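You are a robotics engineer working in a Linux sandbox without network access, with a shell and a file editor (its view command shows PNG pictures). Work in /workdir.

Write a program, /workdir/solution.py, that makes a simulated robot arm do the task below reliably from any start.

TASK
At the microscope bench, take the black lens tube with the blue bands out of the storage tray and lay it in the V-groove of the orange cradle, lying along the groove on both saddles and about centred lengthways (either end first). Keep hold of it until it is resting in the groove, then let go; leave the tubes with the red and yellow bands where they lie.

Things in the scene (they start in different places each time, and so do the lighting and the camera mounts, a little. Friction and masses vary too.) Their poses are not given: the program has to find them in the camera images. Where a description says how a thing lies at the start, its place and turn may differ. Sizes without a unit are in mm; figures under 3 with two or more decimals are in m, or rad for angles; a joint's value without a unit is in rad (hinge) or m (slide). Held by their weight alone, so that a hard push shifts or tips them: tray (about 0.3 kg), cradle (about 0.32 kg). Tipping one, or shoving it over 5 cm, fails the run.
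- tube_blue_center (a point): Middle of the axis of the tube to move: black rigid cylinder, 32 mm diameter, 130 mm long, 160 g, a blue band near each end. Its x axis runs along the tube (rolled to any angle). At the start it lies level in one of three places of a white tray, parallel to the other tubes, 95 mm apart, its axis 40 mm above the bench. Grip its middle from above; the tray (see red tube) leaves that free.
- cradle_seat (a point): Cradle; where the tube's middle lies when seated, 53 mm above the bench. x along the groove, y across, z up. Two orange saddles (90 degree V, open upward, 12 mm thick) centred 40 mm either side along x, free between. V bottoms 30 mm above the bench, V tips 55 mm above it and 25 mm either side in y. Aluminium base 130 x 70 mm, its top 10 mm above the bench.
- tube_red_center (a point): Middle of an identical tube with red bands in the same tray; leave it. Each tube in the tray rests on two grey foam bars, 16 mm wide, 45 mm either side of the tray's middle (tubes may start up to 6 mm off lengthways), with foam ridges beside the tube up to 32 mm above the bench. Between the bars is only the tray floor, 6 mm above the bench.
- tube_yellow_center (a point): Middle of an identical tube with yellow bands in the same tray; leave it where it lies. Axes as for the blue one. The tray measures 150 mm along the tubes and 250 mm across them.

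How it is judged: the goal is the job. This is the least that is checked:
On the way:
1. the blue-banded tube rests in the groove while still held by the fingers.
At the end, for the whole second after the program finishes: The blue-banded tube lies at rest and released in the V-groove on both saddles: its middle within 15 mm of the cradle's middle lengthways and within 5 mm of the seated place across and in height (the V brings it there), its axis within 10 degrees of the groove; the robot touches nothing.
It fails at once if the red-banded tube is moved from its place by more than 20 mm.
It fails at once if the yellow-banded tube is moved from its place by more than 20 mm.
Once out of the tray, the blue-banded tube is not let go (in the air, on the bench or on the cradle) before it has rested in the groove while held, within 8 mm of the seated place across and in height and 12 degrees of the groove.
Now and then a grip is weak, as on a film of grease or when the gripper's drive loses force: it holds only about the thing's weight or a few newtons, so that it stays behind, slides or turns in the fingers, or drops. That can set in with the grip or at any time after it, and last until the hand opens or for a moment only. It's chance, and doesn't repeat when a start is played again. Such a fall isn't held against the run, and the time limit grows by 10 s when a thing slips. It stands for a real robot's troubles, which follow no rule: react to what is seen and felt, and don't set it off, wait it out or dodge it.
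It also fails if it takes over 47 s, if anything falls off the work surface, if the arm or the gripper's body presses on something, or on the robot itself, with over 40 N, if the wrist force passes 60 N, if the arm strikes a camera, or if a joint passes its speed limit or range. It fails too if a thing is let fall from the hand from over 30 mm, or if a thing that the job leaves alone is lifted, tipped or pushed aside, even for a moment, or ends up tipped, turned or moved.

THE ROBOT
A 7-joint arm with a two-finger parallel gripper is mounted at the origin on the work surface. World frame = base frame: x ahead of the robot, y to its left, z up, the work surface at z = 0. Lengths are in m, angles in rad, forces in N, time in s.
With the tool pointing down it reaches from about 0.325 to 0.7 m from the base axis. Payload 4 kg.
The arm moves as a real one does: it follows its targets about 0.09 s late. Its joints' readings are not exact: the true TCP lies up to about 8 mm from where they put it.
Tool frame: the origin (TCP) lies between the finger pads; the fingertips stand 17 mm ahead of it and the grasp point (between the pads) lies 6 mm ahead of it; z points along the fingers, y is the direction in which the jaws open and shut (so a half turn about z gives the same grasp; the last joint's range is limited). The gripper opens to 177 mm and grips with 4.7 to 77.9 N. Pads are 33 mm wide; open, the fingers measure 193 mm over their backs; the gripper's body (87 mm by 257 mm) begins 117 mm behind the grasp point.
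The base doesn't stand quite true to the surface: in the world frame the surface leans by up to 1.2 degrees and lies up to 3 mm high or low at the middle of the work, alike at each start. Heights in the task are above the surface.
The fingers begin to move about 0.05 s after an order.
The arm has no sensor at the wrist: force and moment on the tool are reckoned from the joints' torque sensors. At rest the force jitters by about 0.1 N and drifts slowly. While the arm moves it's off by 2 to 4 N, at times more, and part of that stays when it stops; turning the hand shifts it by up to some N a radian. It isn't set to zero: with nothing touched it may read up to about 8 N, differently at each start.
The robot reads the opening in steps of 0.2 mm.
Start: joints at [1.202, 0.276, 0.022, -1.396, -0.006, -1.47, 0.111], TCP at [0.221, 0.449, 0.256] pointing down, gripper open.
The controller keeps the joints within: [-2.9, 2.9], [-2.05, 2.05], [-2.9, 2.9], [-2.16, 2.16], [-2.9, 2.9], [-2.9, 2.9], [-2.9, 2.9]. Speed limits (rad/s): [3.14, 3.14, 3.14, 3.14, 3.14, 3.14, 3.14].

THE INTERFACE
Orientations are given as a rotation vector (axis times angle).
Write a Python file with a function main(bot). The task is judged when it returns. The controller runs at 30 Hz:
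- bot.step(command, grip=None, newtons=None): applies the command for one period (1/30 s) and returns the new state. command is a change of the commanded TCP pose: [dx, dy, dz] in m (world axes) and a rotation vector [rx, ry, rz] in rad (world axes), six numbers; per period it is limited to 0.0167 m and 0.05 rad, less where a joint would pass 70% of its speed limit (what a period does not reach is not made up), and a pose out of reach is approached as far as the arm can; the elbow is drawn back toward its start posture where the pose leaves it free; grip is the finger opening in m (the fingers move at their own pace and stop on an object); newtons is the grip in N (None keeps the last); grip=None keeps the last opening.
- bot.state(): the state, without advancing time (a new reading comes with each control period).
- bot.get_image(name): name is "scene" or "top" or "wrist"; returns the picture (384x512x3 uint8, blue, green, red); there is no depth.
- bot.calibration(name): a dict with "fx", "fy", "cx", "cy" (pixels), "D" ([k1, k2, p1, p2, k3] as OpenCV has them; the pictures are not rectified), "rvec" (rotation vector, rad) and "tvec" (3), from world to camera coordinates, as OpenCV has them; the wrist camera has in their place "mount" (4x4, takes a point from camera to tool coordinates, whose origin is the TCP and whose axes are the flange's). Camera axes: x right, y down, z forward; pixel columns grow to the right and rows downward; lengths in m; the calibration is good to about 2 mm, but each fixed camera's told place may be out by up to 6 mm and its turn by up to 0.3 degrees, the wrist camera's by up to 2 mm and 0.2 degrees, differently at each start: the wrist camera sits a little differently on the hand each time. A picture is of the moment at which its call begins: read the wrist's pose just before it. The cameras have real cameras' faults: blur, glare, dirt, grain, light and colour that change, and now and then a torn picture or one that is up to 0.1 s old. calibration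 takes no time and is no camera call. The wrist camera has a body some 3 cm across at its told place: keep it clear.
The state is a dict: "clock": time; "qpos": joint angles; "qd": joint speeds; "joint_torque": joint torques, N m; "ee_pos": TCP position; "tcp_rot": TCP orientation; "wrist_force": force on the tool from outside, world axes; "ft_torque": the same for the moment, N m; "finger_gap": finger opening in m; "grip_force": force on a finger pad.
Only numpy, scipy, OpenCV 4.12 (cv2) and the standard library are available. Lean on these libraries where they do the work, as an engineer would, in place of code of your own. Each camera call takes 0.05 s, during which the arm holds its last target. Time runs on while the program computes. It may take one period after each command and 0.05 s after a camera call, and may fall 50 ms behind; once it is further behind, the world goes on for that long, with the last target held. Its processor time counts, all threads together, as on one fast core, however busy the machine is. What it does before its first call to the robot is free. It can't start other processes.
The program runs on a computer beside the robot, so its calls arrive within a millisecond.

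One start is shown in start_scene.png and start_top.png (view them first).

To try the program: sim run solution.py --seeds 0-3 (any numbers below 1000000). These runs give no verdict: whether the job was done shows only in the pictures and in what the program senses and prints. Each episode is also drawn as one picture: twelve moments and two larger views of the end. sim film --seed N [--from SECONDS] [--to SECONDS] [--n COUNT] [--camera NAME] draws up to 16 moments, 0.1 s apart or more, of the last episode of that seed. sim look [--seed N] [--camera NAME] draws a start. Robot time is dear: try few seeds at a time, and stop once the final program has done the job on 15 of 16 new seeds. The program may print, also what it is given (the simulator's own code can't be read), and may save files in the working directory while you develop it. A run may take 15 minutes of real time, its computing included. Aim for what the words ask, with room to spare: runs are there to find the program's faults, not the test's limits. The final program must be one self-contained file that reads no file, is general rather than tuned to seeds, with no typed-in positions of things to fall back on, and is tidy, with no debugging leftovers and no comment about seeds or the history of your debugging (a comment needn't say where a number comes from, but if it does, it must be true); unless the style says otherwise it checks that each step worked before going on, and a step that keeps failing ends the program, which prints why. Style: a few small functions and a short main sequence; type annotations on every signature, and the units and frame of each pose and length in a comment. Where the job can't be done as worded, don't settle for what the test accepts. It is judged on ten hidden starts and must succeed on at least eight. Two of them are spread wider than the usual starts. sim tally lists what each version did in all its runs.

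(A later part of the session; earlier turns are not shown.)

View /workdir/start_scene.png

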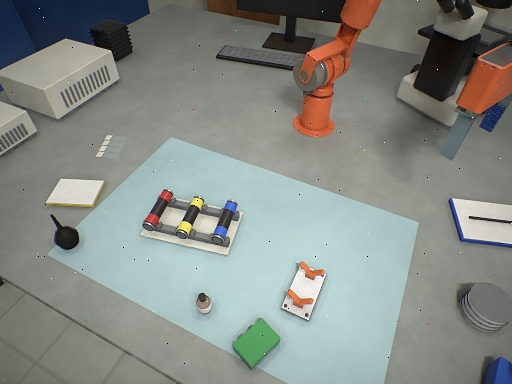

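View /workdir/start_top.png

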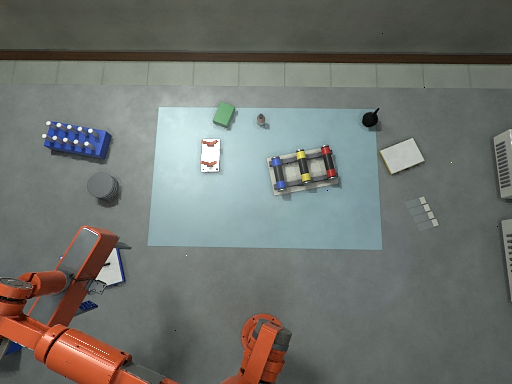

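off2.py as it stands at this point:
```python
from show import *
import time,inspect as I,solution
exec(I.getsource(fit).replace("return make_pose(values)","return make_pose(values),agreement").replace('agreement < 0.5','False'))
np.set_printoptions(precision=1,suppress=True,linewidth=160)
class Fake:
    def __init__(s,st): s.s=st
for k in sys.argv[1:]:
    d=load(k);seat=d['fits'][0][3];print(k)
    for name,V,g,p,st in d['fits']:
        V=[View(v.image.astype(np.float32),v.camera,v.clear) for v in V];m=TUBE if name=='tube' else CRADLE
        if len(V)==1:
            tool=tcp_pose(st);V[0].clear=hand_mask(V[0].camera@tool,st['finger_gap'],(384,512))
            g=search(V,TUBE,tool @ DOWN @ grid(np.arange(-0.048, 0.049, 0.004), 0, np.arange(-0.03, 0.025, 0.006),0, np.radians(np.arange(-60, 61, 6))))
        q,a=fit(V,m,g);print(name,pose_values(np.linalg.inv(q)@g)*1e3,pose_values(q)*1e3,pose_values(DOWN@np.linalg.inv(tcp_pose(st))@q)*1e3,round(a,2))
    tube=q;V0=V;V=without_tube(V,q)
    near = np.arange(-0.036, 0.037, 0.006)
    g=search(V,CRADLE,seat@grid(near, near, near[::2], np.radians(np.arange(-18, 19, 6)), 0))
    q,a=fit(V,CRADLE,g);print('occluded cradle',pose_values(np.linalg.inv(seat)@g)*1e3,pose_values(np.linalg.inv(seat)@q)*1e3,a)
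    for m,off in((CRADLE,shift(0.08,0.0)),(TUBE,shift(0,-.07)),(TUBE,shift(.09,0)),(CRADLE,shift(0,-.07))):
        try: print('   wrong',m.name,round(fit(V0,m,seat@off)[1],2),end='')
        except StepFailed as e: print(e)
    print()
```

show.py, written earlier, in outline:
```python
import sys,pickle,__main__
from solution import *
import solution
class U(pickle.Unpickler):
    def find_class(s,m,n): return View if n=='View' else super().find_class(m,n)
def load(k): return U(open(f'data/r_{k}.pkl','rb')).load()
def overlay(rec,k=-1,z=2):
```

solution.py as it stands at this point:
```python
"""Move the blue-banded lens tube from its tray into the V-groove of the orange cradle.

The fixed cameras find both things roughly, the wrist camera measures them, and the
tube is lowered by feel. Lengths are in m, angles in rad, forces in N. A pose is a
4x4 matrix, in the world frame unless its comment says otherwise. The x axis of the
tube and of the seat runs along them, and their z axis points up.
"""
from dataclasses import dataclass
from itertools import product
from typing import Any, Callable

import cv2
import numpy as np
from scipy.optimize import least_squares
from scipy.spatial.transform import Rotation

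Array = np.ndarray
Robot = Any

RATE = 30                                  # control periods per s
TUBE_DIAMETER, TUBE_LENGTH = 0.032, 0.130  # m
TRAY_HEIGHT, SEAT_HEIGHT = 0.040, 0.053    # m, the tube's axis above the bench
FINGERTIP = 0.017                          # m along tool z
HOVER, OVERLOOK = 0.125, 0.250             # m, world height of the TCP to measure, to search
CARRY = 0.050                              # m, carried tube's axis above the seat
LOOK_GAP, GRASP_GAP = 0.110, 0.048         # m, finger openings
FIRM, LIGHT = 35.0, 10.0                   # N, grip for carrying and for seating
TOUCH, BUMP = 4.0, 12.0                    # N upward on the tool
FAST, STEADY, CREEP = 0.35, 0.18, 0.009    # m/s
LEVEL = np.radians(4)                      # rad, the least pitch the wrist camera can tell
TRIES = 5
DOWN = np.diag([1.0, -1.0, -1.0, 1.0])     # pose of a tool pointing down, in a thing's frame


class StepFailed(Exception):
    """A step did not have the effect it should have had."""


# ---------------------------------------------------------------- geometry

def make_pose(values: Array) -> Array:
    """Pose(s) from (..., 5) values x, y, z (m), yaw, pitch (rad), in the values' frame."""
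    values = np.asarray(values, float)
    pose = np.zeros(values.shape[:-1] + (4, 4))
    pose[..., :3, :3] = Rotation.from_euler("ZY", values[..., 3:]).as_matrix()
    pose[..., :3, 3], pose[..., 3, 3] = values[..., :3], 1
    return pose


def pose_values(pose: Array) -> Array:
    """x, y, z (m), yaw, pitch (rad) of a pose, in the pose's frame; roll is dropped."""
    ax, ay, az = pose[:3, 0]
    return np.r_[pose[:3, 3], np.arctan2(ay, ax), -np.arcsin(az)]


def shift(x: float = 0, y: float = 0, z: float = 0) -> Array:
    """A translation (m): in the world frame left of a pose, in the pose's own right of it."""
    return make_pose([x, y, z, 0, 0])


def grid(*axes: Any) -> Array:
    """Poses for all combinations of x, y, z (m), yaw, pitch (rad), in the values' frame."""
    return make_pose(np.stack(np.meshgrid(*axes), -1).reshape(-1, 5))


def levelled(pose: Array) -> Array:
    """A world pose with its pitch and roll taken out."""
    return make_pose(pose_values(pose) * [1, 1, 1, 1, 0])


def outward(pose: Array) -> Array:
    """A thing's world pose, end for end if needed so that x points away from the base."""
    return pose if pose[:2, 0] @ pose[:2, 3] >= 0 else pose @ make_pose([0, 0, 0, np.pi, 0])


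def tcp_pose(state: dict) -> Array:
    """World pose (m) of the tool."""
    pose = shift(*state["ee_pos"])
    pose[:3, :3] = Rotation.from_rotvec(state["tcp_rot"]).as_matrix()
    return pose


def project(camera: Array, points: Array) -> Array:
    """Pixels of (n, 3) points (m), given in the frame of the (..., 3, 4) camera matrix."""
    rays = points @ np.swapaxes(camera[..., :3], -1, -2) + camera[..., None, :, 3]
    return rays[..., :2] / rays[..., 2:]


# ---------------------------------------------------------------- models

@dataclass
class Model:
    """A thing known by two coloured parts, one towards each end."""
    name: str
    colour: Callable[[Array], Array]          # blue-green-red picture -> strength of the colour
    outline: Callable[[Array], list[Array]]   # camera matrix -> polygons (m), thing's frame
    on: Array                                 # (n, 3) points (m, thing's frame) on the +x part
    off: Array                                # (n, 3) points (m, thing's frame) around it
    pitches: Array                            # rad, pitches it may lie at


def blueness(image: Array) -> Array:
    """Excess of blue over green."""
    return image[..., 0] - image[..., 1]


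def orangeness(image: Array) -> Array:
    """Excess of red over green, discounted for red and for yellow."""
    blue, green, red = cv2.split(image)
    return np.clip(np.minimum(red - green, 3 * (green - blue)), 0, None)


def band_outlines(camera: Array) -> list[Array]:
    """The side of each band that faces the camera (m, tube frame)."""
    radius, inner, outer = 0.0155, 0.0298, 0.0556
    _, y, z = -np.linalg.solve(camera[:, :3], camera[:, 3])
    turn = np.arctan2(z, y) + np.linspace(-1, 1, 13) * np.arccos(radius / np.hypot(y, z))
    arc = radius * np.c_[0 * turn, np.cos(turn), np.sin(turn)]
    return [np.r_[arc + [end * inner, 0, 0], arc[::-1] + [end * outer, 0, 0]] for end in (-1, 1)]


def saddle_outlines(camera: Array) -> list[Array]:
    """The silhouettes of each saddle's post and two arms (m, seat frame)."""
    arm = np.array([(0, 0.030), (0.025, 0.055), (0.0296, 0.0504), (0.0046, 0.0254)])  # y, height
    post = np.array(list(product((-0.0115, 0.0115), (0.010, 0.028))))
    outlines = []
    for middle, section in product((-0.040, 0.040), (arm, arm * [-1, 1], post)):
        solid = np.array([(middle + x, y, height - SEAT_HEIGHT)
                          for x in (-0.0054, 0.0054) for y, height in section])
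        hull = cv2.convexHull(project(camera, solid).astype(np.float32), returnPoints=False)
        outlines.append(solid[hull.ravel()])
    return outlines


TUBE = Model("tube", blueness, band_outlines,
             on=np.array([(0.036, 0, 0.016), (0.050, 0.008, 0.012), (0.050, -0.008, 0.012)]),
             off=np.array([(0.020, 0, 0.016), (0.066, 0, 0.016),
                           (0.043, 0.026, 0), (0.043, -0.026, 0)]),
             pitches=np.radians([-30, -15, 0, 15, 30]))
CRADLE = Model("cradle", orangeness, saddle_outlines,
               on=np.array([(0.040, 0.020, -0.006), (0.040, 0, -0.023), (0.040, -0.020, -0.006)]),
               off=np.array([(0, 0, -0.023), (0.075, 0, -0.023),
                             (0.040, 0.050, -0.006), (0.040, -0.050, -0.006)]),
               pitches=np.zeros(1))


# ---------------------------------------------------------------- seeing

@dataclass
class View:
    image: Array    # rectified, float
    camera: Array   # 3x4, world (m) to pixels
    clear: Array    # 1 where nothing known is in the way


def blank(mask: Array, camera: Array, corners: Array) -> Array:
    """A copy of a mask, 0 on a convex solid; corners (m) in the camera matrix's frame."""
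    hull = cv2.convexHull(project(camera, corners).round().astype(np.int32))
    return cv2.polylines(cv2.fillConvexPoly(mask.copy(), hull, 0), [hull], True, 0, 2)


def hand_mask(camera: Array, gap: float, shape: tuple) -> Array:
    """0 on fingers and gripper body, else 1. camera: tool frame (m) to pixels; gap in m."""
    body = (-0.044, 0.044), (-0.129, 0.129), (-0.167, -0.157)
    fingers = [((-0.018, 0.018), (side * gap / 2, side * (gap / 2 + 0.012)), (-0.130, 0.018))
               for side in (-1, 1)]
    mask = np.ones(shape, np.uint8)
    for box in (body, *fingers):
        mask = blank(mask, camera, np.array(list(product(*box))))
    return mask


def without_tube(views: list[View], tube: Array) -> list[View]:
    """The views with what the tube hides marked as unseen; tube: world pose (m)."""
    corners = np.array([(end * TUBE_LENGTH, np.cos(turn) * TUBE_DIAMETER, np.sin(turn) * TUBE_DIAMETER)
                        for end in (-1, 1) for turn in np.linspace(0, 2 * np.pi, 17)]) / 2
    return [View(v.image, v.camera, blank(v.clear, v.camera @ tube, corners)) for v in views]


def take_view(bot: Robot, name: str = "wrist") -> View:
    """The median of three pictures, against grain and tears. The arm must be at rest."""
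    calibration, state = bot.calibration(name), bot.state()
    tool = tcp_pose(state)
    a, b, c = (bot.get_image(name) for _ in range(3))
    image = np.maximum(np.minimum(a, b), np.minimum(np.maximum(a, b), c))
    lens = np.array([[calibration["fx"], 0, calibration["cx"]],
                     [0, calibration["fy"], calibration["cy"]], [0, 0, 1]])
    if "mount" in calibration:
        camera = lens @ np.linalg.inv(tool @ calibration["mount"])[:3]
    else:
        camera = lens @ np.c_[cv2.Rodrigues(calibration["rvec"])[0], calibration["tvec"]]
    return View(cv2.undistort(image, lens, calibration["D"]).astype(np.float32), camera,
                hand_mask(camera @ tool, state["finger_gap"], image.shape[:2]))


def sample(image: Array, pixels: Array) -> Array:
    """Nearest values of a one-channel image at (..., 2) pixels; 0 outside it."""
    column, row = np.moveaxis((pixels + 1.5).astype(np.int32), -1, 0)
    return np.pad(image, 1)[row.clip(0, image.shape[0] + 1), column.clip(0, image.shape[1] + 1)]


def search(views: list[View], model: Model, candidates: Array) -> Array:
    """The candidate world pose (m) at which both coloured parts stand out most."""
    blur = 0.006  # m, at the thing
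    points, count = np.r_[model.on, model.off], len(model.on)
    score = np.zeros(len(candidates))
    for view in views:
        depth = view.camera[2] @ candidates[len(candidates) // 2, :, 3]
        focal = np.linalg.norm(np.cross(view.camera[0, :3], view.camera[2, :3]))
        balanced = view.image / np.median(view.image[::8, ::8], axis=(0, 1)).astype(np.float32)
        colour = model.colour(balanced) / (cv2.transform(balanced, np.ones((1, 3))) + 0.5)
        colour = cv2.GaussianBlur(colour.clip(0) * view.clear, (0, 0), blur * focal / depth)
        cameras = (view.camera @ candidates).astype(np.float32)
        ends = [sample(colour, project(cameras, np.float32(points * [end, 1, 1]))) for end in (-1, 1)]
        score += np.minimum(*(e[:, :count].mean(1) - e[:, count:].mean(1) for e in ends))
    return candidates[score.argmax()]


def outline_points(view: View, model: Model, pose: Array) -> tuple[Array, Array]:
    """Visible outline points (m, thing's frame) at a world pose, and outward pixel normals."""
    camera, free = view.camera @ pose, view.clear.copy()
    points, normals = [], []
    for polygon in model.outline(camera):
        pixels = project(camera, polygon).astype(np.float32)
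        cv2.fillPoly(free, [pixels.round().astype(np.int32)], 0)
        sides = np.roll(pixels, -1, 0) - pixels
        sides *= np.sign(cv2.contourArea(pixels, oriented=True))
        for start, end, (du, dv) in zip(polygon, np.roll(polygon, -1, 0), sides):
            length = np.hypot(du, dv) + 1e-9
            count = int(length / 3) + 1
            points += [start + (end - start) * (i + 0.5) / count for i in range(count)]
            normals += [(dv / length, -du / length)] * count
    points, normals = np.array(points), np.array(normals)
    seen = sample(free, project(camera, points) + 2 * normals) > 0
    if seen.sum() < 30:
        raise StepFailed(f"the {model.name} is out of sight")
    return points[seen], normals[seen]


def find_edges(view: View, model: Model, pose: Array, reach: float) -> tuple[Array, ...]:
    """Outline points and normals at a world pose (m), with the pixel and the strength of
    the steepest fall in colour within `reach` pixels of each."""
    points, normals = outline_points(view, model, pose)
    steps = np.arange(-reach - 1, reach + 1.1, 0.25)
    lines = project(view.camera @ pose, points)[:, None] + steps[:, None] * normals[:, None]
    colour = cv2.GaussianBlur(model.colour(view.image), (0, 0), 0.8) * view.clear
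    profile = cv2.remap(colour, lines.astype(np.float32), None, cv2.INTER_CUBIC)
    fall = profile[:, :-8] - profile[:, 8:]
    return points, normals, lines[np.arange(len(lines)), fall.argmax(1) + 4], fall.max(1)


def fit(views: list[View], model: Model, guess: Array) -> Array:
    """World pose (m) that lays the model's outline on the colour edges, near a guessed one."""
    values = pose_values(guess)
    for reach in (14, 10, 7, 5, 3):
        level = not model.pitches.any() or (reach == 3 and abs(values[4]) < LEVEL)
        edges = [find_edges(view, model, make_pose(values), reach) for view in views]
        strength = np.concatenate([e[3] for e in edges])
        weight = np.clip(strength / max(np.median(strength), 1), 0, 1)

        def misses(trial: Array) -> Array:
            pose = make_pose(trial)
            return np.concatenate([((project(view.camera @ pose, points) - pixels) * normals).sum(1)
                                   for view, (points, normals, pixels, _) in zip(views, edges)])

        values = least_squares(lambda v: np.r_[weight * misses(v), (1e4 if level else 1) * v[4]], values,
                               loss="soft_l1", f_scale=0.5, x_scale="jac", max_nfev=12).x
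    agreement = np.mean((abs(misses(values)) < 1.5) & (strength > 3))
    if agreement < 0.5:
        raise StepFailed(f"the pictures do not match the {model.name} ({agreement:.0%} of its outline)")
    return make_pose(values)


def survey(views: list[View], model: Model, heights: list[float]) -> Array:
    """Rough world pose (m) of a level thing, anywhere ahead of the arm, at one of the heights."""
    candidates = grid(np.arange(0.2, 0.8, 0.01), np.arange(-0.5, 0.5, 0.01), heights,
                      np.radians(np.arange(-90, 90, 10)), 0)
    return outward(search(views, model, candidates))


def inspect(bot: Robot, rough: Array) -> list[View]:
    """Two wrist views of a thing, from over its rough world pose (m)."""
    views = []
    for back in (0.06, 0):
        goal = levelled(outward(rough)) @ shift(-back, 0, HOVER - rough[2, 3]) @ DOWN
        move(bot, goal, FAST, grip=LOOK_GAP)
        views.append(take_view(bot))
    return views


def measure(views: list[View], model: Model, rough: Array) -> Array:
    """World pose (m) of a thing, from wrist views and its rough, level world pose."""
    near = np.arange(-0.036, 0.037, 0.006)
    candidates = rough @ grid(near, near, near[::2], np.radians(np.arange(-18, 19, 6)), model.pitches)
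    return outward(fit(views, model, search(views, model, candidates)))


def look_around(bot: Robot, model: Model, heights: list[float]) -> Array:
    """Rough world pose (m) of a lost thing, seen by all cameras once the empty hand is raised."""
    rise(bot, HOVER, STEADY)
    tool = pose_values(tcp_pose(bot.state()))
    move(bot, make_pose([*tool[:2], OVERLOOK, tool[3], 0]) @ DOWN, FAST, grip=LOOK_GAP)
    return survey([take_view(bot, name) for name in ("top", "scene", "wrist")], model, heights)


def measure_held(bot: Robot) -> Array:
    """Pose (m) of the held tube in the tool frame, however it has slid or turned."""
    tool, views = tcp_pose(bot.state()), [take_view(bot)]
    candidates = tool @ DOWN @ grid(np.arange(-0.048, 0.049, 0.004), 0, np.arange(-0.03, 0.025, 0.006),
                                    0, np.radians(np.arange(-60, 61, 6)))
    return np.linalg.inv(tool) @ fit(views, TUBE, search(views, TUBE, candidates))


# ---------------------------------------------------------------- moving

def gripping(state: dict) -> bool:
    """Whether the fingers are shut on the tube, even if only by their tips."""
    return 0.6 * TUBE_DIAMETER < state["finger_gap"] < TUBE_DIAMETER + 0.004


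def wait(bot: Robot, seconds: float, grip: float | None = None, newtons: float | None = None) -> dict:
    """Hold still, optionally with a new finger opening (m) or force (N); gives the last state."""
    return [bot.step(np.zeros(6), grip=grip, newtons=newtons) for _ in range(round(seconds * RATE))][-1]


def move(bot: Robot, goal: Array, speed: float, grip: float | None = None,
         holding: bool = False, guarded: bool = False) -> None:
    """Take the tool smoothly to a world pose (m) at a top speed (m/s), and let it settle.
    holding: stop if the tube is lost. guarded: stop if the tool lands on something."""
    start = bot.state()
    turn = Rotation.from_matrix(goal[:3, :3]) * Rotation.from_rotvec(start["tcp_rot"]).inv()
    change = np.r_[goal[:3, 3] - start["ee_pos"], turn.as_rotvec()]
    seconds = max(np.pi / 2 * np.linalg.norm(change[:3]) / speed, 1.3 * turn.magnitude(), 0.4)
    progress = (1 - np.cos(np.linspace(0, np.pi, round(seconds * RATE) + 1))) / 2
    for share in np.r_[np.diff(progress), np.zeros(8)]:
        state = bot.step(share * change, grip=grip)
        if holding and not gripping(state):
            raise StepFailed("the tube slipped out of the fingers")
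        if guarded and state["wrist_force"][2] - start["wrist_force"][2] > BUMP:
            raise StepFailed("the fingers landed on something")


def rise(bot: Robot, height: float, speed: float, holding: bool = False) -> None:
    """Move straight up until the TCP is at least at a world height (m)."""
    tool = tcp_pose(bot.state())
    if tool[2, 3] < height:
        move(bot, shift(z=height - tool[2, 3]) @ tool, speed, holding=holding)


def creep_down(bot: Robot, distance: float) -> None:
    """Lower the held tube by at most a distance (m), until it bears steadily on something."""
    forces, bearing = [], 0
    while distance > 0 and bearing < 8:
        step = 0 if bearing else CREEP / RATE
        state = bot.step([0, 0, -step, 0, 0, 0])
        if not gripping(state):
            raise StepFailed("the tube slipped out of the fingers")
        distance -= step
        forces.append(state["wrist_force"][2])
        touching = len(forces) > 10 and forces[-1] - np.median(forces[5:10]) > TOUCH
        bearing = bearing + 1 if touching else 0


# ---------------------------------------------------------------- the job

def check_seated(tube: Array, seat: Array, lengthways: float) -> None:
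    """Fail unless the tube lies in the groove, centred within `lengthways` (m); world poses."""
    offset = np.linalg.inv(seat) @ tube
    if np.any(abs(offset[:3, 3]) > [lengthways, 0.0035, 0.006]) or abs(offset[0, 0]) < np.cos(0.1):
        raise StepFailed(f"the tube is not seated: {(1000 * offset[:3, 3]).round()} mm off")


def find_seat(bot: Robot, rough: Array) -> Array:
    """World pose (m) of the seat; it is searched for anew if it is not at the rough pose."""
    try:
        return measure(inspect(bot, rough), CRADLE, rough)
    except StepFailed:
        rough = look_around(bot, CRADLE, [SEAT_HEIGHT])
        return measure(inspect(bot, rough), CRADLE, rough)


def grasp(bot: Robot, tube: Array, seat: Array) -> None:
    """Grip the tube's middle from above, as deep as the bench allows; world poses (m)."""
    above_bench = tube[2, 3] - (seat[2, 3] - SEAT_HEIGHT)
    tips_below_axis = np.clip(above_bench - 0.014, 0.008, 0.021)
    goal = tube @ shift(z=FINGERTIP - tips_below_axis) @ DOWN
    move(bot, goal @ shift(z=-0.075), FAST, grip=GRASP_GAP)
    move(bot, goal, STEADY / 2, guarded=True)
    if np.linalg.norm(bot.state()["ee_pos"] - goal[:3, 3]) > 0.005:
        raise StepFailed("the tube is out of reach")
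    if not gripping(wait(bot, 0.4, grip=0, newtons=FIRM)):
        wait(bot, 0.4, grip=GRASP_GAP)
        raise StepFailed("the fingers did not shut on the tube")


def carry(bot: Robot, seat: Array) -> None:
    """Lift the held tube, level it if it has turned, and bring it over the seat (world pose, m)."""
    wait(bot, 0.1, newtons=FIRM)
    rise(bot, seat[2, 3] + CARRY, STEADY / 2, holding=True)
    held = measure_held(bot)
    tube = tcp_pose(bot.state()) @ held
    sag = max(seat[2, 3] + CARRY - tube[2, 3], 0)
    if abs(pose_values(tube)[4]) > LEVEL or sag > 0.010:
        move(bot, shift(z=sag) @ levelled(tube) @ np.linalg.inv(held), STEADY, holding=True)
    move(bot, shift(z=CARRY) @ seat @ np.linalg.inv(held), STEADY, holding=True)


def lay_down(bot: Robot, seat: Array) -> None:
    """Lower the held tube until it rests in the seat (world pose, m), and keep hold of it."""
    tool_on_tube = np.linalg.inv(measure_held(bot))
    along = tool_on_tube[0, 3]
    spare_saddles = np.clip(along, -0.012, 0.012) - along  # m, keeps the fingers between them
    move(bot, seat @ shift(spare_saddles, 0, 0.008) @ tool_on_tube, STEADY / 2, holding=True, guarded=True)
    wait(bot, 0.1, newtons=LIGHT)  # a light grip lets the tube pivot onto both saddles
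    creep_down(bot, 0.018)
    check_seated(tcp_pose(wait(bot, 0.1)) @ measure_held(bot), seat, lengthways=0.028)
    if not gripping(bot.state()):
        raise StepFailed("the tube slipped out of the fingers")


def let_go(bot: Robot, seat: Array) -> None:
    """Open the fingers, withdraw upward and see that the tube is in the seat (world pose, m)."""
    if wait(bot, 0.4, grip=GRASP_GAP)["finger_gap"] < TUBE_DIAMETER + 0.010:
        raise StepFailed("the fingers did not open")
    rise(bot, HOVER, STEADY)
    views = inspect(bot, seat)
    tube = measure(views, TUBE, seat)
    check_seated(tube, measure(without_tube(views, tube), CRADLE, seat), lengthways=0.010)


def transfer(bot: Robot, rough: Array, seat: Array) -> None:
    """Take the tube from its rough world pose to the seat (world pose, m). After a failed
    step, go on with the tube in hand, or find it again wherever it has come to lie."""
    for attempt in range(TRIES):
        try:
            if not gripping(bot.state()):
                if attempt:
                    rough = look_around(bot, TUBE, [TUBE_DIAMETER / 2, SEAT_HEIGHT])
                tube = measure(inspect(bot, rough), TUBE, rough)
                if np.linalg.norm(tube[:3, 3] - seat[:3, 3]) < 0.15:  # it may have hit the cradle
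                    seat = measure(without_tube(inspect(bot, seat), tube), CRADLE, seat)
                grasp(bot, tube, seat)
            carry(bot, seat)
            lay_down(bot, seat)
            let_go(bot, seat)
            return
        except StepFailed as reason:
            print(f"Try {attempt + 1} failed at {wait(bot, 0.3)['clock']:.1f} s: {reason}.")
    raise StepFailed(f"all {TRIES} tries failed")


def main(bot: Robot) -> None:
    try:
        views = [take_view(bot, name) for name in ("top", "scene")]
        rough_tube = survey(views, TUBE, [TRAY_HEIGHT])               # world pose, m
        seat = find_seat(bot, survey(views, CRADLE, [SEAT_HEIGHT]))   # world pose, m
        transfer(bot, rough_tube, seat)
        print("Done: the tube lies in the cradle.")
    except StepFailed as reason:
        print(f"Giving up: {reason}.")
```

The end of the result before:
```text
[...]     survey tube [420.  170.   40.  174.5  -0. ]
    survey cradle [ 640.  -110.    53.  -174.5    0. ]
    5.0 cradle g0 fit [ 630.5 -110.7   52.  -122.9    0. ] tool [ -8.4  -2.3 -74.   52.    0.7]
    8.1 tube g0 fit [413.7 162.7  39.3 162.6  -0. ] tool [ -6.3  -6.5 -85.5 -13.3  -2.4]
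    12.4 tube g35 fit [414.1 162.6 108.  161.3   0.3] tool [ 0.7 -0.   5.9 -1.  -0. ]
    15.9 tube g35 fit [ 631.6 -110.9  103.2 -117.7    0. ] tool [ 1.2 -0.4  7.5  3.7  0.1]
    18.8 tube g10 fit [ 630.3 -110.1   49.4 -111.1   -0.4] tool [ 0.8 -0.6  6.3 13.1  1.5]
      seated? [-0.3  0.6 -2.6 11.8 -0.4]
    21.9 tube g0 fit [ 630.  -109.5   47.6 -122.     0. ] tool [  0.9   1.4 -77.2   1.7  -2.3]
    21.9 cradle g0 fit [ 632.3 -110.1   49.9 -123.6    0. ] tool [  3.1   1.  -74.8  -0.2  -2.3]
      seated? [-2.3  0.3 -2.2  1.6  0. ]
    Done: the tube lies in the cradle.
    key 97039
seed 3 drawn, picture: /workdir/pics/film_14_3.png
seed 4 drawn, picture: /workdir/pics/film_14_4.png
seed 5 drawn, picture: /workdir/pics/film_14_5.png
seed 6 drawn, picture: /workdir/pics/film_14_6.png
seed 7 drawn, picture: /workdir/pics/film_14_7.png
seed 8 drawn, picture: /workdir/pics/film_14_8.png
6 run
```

```bash
cd /workdir; python3 - <<'E'
s=open('solution.py').read()
def rep(a,b):
    global s
    assert a in s,a
    s=s.replace(a,b)
rep('''    agreement = np.mean((abs(misses(values)) < 1.5) & (strength > 3))
    if agreement < 0.5:
        raise StepFailed(f"the pictures do not match the {model.name} ({agreement:.0%} of its outline)")
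''','''    matched = (abs(misses(values)) < 1.5) & (strength > 3)
    ends = np.concatenate([np.sign(e[0][:, 0]) for e in edges])
    agreement = min(matched[ends == end].mean() for end in np.unique(ends))
    if agreement < 0.35:
        raise StepFailed(f"the pictures do not match the {model.name}")
''')
open('solution.py','w').write(s)
E
sed -i 's/< 0.5/< 0.35/' off2.py; python3 off2.py 47613 77194 98854 61994 69798 14432 26579 25081 97039 | awk '/wrong/{print;next}{printf "%s:%s ",$1,substr($NF,1,4)}'
cat > inject.txt <<'E'
PLAN=__PLAN__
_step=Rec.step
def step(s,c,grip=None,newtons=None):
    key=int(abs(s.b.calibration('top')['tvec'][0])*1e7)%100000; kind,val=PLAN[key]; st=s.b.state()
    if not hasattr(s,'p0'): s.p0=None; s.n=0
    if s.p0 is None and st['grip_force']>20: s.p0=st['ee_pos'].copy()
    if s.p0 is not None and s.drop is None:
        seat=FITS[0][3][:3,3]; d=st['ee_pos']-s.p0; left=np.linalg.norm((st['ee_pos']-seat)[:2])
        if kind=='up' and d[2]>val or kind=='far' and np.hypot(*d[:2])>val or kind=='left' and left<val: s.drop=0; print('  INJECT',kind,val,round(st['clock'],1))
    if s.drop is not None and s.drop<8:
        s.drop+=1; r=dict(_step(s,c,grip=0.0335 if s.drop<7 else 0,newtons=newtons)); return r
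    return _step(s,c,grip,newtons)
Rec.step=step
E
mk(){ python3 - "$1" <<'E'
import sys
open('dev.py','w').write(open('solution.py').read()+open('harness.txt').read().replace('#EXTRA',open('inject.txt').read().replace('__PLAN__',sys.argv[1])))
E
}; declare -f mk > mk.sh
mk "{61994:('up',.02),69798:('left',.2),14432:('left',.004),26579:('far',.045)}"; sim run dev.py --seeds 3-6
```

```text
47613:4761 cradle:0.89 tube:0.77 tube:0.79 tube:0.78 tube:0.78 tube:0.67 occluded:0.65    wrong cradle 0.0   wrong tube 0.0   wrong tube 0.0   wrong cradle 0.07
77194:7719 cradle:0.8 tube:0.89 tube:0.82 tube:0.87 tube:0.91 tube:0.91 occluded:0.91    wrong cradle 0.0   wrong tube 0.0   wrong tube 0.0the cradle is out of sight
: 98854:9885 cradle:0.87 tube:0.85 tube:0.81 tube:0.81 tube:0.84 tube:0.77 occluded:0.81    wrong cradle 0.0   wrong tube 0.0   wrong tube 0.0the cradle is out of sight
: 61994:6199 cradle:0.8 tube:0.91 tube:0.81 tube:0.8 tube:0.71 tube:0.88 cradle:0.81 occluded:0.81    wrong cradle 0.0   wrong tube 0.0the tube is out of sight
the:sigh : 69798:6979 cradle:0.87 tube:0.94 tube:0.7 tube:0.65 tube:0.61 tube:0.8 cradle:0.92 occluded:0.94    wrong cradle 0.0   wrong tube 0.0the tube is out of sight
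the:sigh : 14432:1443 cradle:0.76 tube:0.88 tube:0.55 tube:0.51 tube:0.45 tube:0.86 cradle:0.78 occluded:0.75    wrong cradle 0.0   wrong tube 0.0the tube is out of sight
the:sigh : 26579:2657 cradle:0.72 tube:0.74 tube:0.8 tube:0.83 tube:0.67 tube:0.84 cradle:0.72 occluded:0.75    wrong cradle 0.0   wrong tube 0.0the tube is out of sight
the:sigh : 25081:2508 cradle:0.86 tube:0.89 tube:0.73 tube:0.81 tube:0.78 tube:0.93 cradle:0.92 occluded:0.93    wrong cradle 0.0   wrong tube 0.0the tube is out of sight
the:sigh : 97039:9703 cradle:0.83 tube:0.84 tube:0.78 tube:0.84 tube:0.78 tube:0.77 cradle:0.76 occluded:0.77    wrong cradle 0.0   wrong tube 0.0the tube is out of sight
the:sigh : seed 3: ran (31.85 s, 1.25 s of it while the program computed)
  peaks (forces smoothed over 0.04 s; joint_speed as a share of its limit): {'wrist_N': 7.2, 'joint_speed': 0.3}
  printed:
    survey tube [ 410.  -250.    40.  -174.5    0. ]
    survey cradle [ 560.   200.    53.  -349.1    0. ]
    3.8 cradle g0 fit [ 551.9  195.8   53.3 -337.9    0. ] tool [ -4.9  -6.1 -72.2   9.4  -1.5]
    7.2 tube g0 fit [ 401.1 -253.5   39.8  -96.7    0. ] tool [ -7.   -4.5 -84.9  79.8  -2.2]
      INJECT up 0.02 10.6
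    Try 1 failed at 11.2 s: the tube slipped out of the fingers.
    survey tube [ 400.  -250.    16.  -174.5    0. ]
    15.7 tube g0 fit [ 400.4 -252.1   38.8  -94.7   -0.1] tool [  2.5  -3.3 -85.3  79.7  -3.7]
    20.1 tube g35 fit [ 400.8 -251.   109.6  -96.     0. ] tool [ 0.  -0.2  6.4 -3.9 -0.4]
    24.6 tube g35 fit [ 552.2  195.6  103.  -331.7    0. ] tool [ 0.  -0.4  5.9  1.8  0.7]
    27.4 tube g10 fit [ 552.3  196.8   51.1 -331.8    0. ] tool [-0.3  0.   5.4  3.   2.4]
      seated? [ 0.1  1.1 -2.2  6.2  0. ]
    30.4 tube g0 fit [ 552.5  197.3   53.2 -334.9    0. ] tool [  1.7   1.3 -71.4   2.1  -2.1]
    30.5 cradle g0 fit [ 552.   197.    53.9 -336.    -0. ] tool [  1.3   0.6 -70.6   0.4  -1.9]
      seated? [ 0.4  0.4 -0.7  1.2  0. ]
    Done: the tube lies in the cradle.
    key 61994
seed 4: stopped at 47.00 s: out of time (47.0 s, 2.73 s of it while the program computed)
  peaks (forces smoothed over 0.04 s; joint_speed as a share of its limit): {'wrist_N': 37.39, 'joint_speed': 0.35}
  printed:
    survey tube [ 540.   200.    40.  -174.5    0. ]
    survey cradle [ 580.  -300.    53.  -349.1    0. ]
    5.6 cradle g0 fit [ 575.3 -303.3   49.4 -319.3    0. ] tool [ -2.6  -4.5 -76.3  30.4   0.6]
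    9.3 tube g0 fit [ 534.6  194.1   35.9 -110.3    0.6] tool [ -2.8  -6.4 -88.9  63.1  -2.4]
    13.6 tube g35 fit [ 535.4  193.3  104.4 -112.9    0. ] tool [ 0.9 -0.6  5.1 -2.  -0.2]
      INJECT left 0.2 16.1
    Try 1 failed at 16.8 s: the tube slipped out of the fingers.
    survey tube [ 570.  -240.    16.  -174.5    0. ]
    21.1 tube g0 fit [ 566.7 -240.6    9.4 -157.1    0. ] tool [  -0.7   -1.2 -114.2   19.2   -4.6]
    22.7 cradle g0 fit [ 576.5 -302.8   49.9 -308.2    0. ] tool [  1.6   1.  -75.9   7.7  -0.2]
    Try 2 failed at 24.3 s: the fingers landed on something.
    survey tube [ 570.  -240.    16.  -174.5    0. ]
    28.8 tube g0 fit [ 567.  -240.4    8.2 -157.2   -0. ] tool [  -1.4   -1.9 -117.2   16.4   -1.6]
    30.5 cradle g0 fit [ 577.9 -304.2   48.7 -312.3    0. ] tool [  2.1  -1.4 -77.1  -7.7  -0.1]
    Try 3 failed at 32.1 s: the fingers landed on something.
    survey tube [ 570.  -240.    16.  -174.5    0. ]
    36.5 tube g0 fit [ 566.8 -240.2    8.  -158.1   -0.5] tool [  -1.7   -2.  -117.5   15.2   -2. ]
    38.2 cradle g0 fit [ 579.6 -306.    48.  -317.8    0. ] tool [  2.5  -1.7 -77.8  -9.6  -0. ]
    Try 4 failed at 39.9 s: the fingers landed on something.
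    survey tube [ 570.  -240.    16.  -174.5    0. ]
    44.4 tube g0 fit [ 566.6 -240.4    9.  -156.5    0.4] tool [  -1.9   -2.  -116.5   17.1   -1. ]
    46.1 cradle g0 fit [ 581.4 -308.5   47.5 -316.3    0. ] tool [  2.8  -2.3 -78.3  -3.   -0. ]
seed 5: ran (31.87 s, 1.21 s of it while the program computed)
  peaks (forces smoothed over 0.04 s; joint_speed as a share of its limit): {'wrist_N': 6.15, 'joint_speed': 0.33}
  printed:
    survey tube [450. -50.  40.   0.  -0.]
    survey cradle [ 640.   100.    53.  -523.6    0. ]
    4.1 cradle g0 fit [ 632.8   98.5   50.  -456.5    0. ] tool [ -5.1  -4.6 -76.   66.2   0.3]
    6.7 tube g0 fit [450.  -52.9  37.5  43.6  -0.1] tool [  1.   -3.6 -87.6  43.1  -1.5]
    11.0 tube g35 fit [451.7 -53.2 106.6  35.8  -0.1] tool [ 1.7 -0.3  6.6 -9.4  0. ]
      INJECT left 0.004 13.0
    13.5 tube g0 fit [ 634.3  103.4   48.3 -478.9   -0.2] tool [  0.5   3.9 -45.6 -32.    1.2]
    Try 1 failed at 13.8 s: the tube slipped out of the fingers.
    survey tube [ 640.   100.    53.  -523.6    0. ]
    18.3 tube g0 fit [ 634.   103.1   49.5 -465.    -0.4] tool [ -5.1  -0.7 -75.9  56.5  -1.4]
    19.9 cradle g0 fit [ 634.3  102.7   49.8 -461.8   -0. ] tool [  0.9   4.  -76.2  -6.7  -0.4]
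    24.0 tube g35 fit [ 634.5  102.2  103.3 -470.1    0. ] tool [ 1.  -0.7  3.8 -5.1  0.3]
    24.9 tube g35 fit [ 634.8  102.9  101.1 -459.5   -0. ] tool [ 0.8 -0.6  3.5 -2.6  2.4]
    27.4 tube g10 fit [ 634.9  102.2   50.2 -474.3   -0. ] tool [  1.2  -0.8   4.7 -13.4   2.2]
      seated? [  0.7  -0.2   0.4 -12.5  -0. ]
    30.4 tube g0 fit [ 633.7  103.2   49.3 -469.2   -0. ] tool [  0.8  -0.2 -75.5  -8.3  -1.9]
    30.5 cradle g0 fit [ 634.9  102.3   50.1 -471.    -0. ] tool [  2.1  -0.5 -74.5 -10.3  -1.9]
      seated? [-1.4  0.3 -0.8  1.9 -0. ]
    Done: the tube lies in the cradle.
    key 14432
seed 6: ran (41.47 s, 3.02 s of it while the program computed)
  peaks (forces smoothed over 0.04 s; joint_speed as a share of its limit): {'wrist_N': 30.91, 'joint_speed': 0.33}
  printed:
    survey tube [ 490.   140.    40.  -174.5    0. ]
    survey cradle [ 610.   -80.    53.  -174.5    0. ]
    4.7 cradle g0 fit [ 602.   -84.2   50.9 -165.3    0. ] tool [ -6.1  -5.2 -74.5   9.9  -0.1]
    7.3 tube g0 fit [ 485.   137.7   38.6 -122.7    0. ] tool [ -3.3  -3.2 -86.5  49.3  -1.6]
    11.6 tube g35 fit [ 484.4  136.8  106.  -117.9    0.8] tool [-0.4 -1.   5.1  5.   1.1]
      INJECT far 0.045 12.3
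    Try 1 failed at 13.0 s: the tube slipped out of the fingers.
    survey tube [ 510.    90.    16.  -174.5    0. ]
    17.5 tube g0 fit [ 520.7   91.9   38.6 -183.7   77.5] tool [ 12.3   3.1 -86.4 -12.   75.3]
    Try 2 failed at 19.6 s: the fingers landed on something.
    survey tube [ 510.    90.    16.  -174.5    0. ]
    24.2 tube g0 fit [ 520.7   91.9   38.3 -183.    74.2] tool [ 12.3   3.5 -86.7  -9.6  71.7]
    Try 3 failed at 26.3 s: the fingers landed on something.
    survey tube [ 520.    90.    16.  -174.5    0. ]
    31.0 tube g0 fit [ 520.5   92.    38.6 -183.    81.3] tool [  2.3   1.8 -86.7  -9.6  79. ]
    Try 4 failed at 33.0 s: the fingers landed on something.
    survey tube [ 510.    90.    16.  -174.5    0. ]
    38.1 tube g0 fit [ 520.7   92.    38.7 -182.7   77.5] tool [ 12.3   3.5 -86.3  -9.5  75.1]
    Try 5 failed at 40.2 s: the fingers landed on something.
    Giving up: all 5 tries failed.
    key 26579
seed 3 drawn, picture: /workdir/pics/film_18_3.png
seed 4 drawn, picture: /workdir/pics/film_18_4.png
seed 5 drawn, picture: /workdir/pics/film_18_5.png
seed 6 drawn, picture: /workdir/pics/film_18_6.png
4 run
```

```bash
cd /workdir; sim film --seed 4 --from 22.5 --to 24.6 --n 8 --camera wrist; sim film --seed 6 --from 17.5 --to 19.8 --n 8 --camera wrist; ls -t pics | head -2; python3 - <<'E'
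from show import *
d=load(26579);cv2.imwrite('m2.png',plot(d,11,21))
r=d['fits'][3];cv2.imwrite('m.png',np.hstack([cv2.resize(v.image[40:340,80:430],None,fx=2.5,fy=2.5,interpolation=cv2.INTER_CUBIC) for v in r[1]]))
np.set_printoptions(precision=1,suppress=True)
for c,g,n,s in d['log']:
    if 18.7<s['clock']<19.6: print(round(s['clock'],2),s['ee_pos']*1e3,s['wrist_force'])
E
```

View /workdir/m.png

View /workdir/pics/film_18_4.png

```text
picture: /workdir/pics/part_0_4.png
picture: /workdir/pics/part_1_6.png
part_1_6.png
part_0_4.png
18.73 [525.8  91.   89.5] [ 0.4  0.1 -0.3]
18.76 [525.4  91.1  86.7] [ 0.4 -0.3 -0.4]
18.79 [525.1  91.2  83.8] [ 0.  -0.1  0.2]
18.82 [524.7  91.4  80.9] [-0.  -0.1 -0.9]
18.86 [524.4  91.6  77.9] [-0.7 -0.8 -1.1]
18.89 [524.   91.8  74.9] [ 0.2 -0.2 -1.3]
18.93 [523.7  91.9  71.8] [0.1 0.9 0.3]
18.96 [523.4  91.9  68.8] [-0.5  0.7  0.4]
18.99 [523.   91.9  65.9] [-0.5  0.3  0.2]
19.02 [522.7  91.9  62.9] [-0.3  0.8 -0.6]
19.06 [522.4  91.9  60.1] [-0.1  1.4 -0.5]
19.09 [522.1  91.9  57.3] [ 0.7  1.9 -0.7]
19.12 [521.9  91.9  54.6] [ 0.8  1.3 -0.2]
19.16 [521.6  92.   52. ] [1.6 2.1 0. ]
19.19 [521.4  92.   49.6] [1.5 1.7 0.2]
19.23 [521.1  92.1  47.3] [1.2 1.7 0. ]
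19.26 [521.   92.   45.6] [ 2.   2.2 12. ]
19.29 [521.   92.   45.2] [ 0.5  2.7 19.2]
19.32 [521.   92.   44.9] [ 0.2  2.8 23.5]
19.36 [521.   92.   44.8] [-0.4  2.7 23.8]
19.39 [521.1  92.   44.7] [-0.7  2.4 23.8]
19.43 [521.1  92.   44.7] [-0.5  2.3 23.8]
19.46 [521.1  92.   44.6] [-0.4  2.3 23.7]
19.49 [521.1  92.   44.6] [-0.6  2.1 23.8]
19.52 [521.1  92.   44.6] [-0.7  2.4 23.8]
19.56 [521.1  92.   44.6] [-0.4  2.1 23.6]
19.59 [521.1  92.   44.6] [-0.4  2.2 23.5]
```

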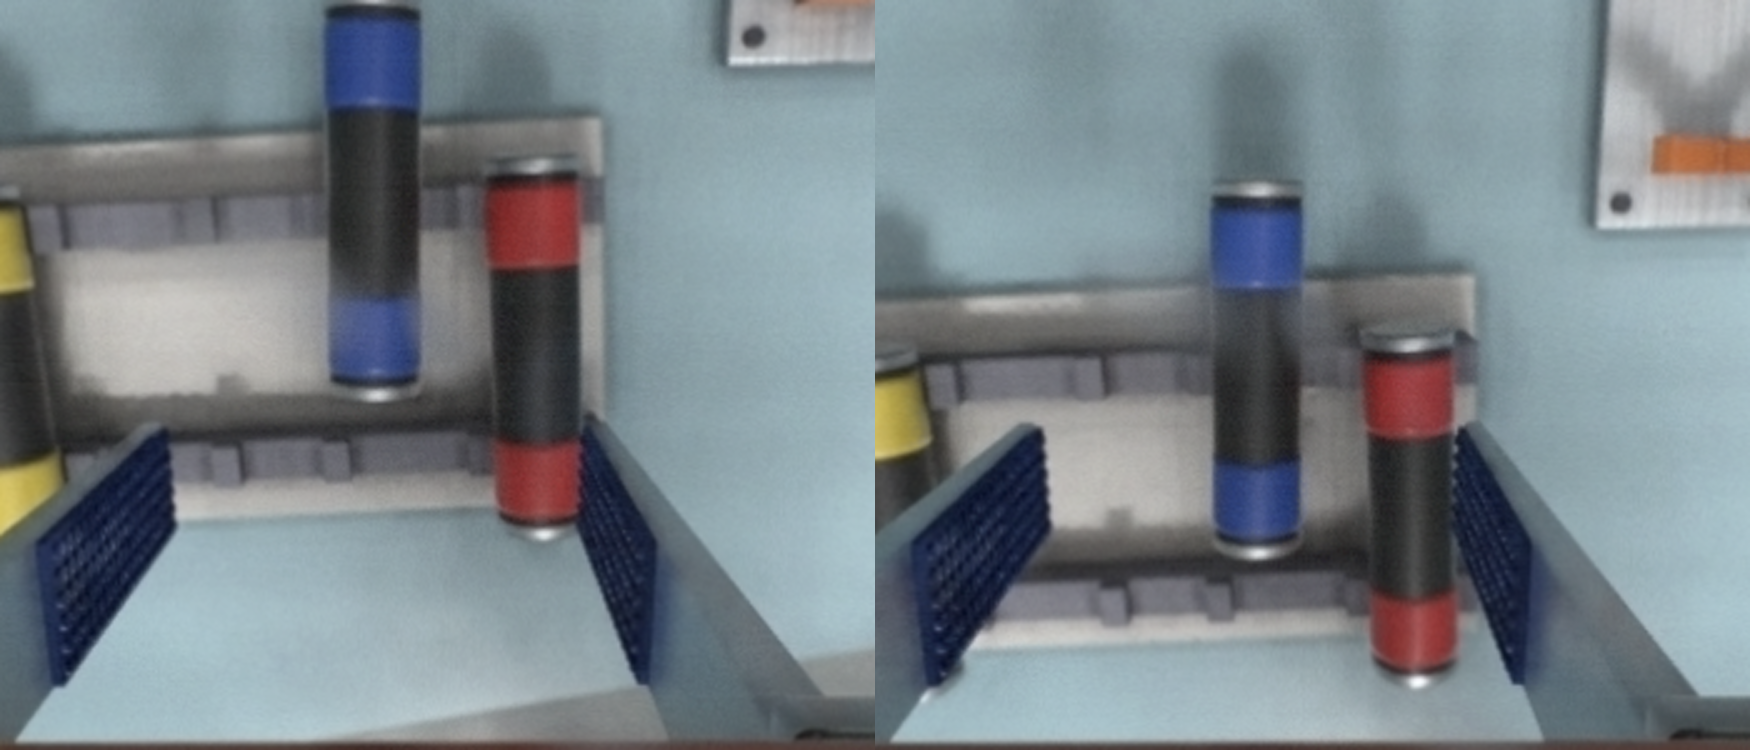

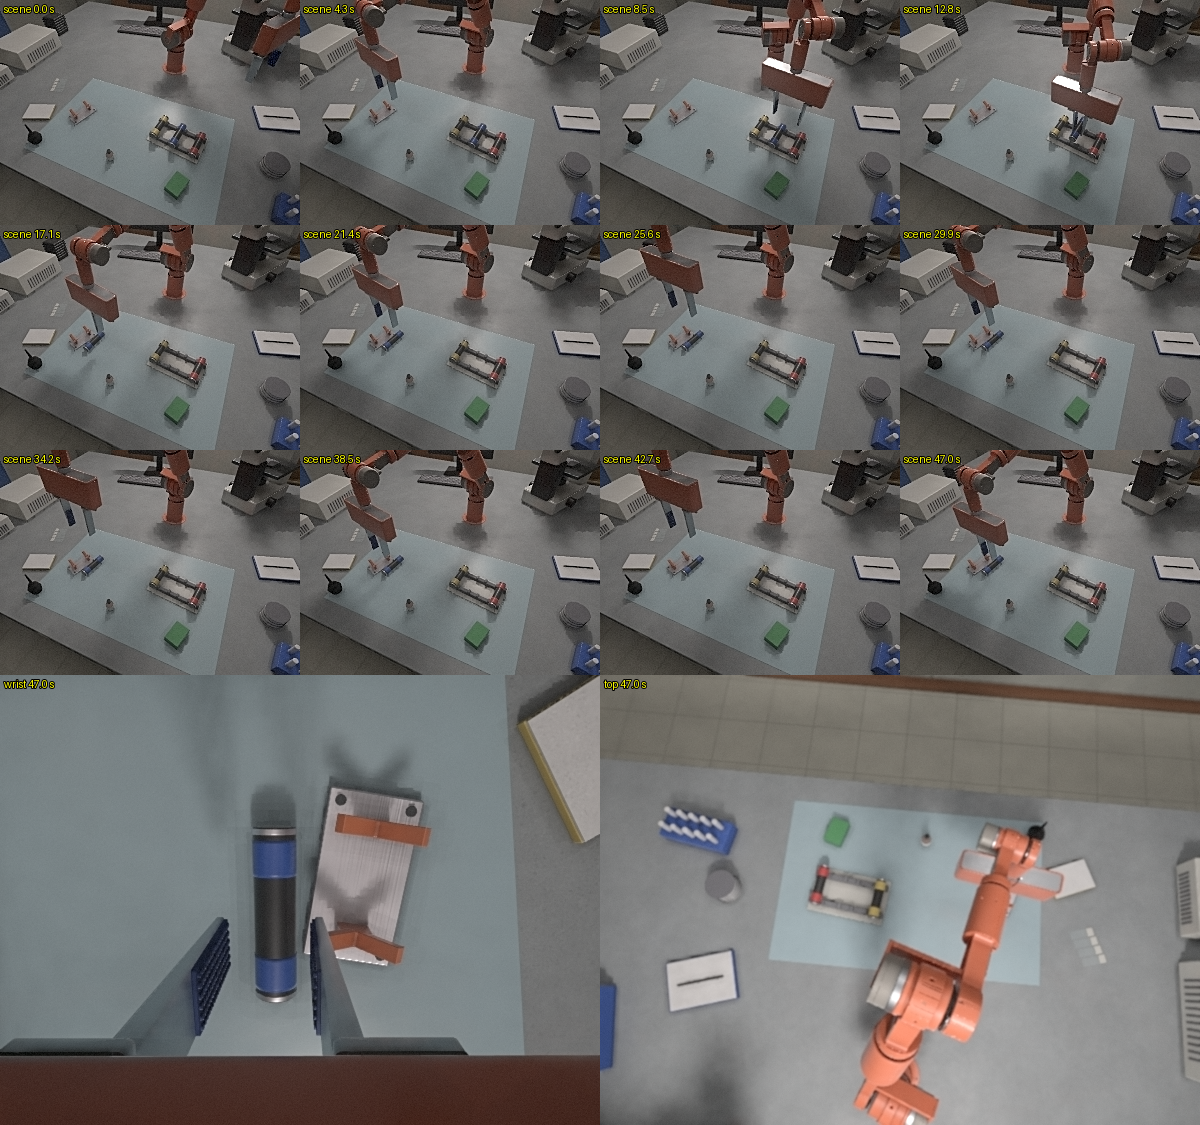

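```bash
cd /workdir; sim film --seed 4 --from 16.0 --to 18.2 --n 12 --camera scene; python3 - <<'E'
from show import *
out=[]
for k,i in((14432,2),(14432,-3),(69798,2),(26579,2)):
  try:
    d=load(k)
  except Exception as e: continue
  for r in [r for r in d['fits'] if len(r[1])==1 and r[4]['grip_force']>5][-1:]:
    v=r[1][0];v=View(v.image.astype(np.float32),v.camera,v.clear);p=r[3]
    P,N,E,S=find_edges(v,TUBE,p,3);uv=project(v.camera@p,P);im=cv2.resize(r[1][0].image,None,fx=4,fy=4,interpolation=cv2.INTER_CUBIC)
    for u,e,s in zip(uv,E,S):
        cv2.circle(im,tuple((u*4+1.5).astype(int)),1,(0,255,0),-1);cv2.circle(im,tuple((e*4+1.5).astype(int)),2,(0,255,255) if s>3 else (0,0,255),-1)
    out.append(im[540:1380,740:1120])
cv2.imwrite('m.png',np.hstack(out))
E
ls -t pics | head -1
```

View /workdir/m.png

View /workdir/pics/part_2_4.png

```text
picture: /workdir/pics/part_2_4.png
part_2_4.png
```

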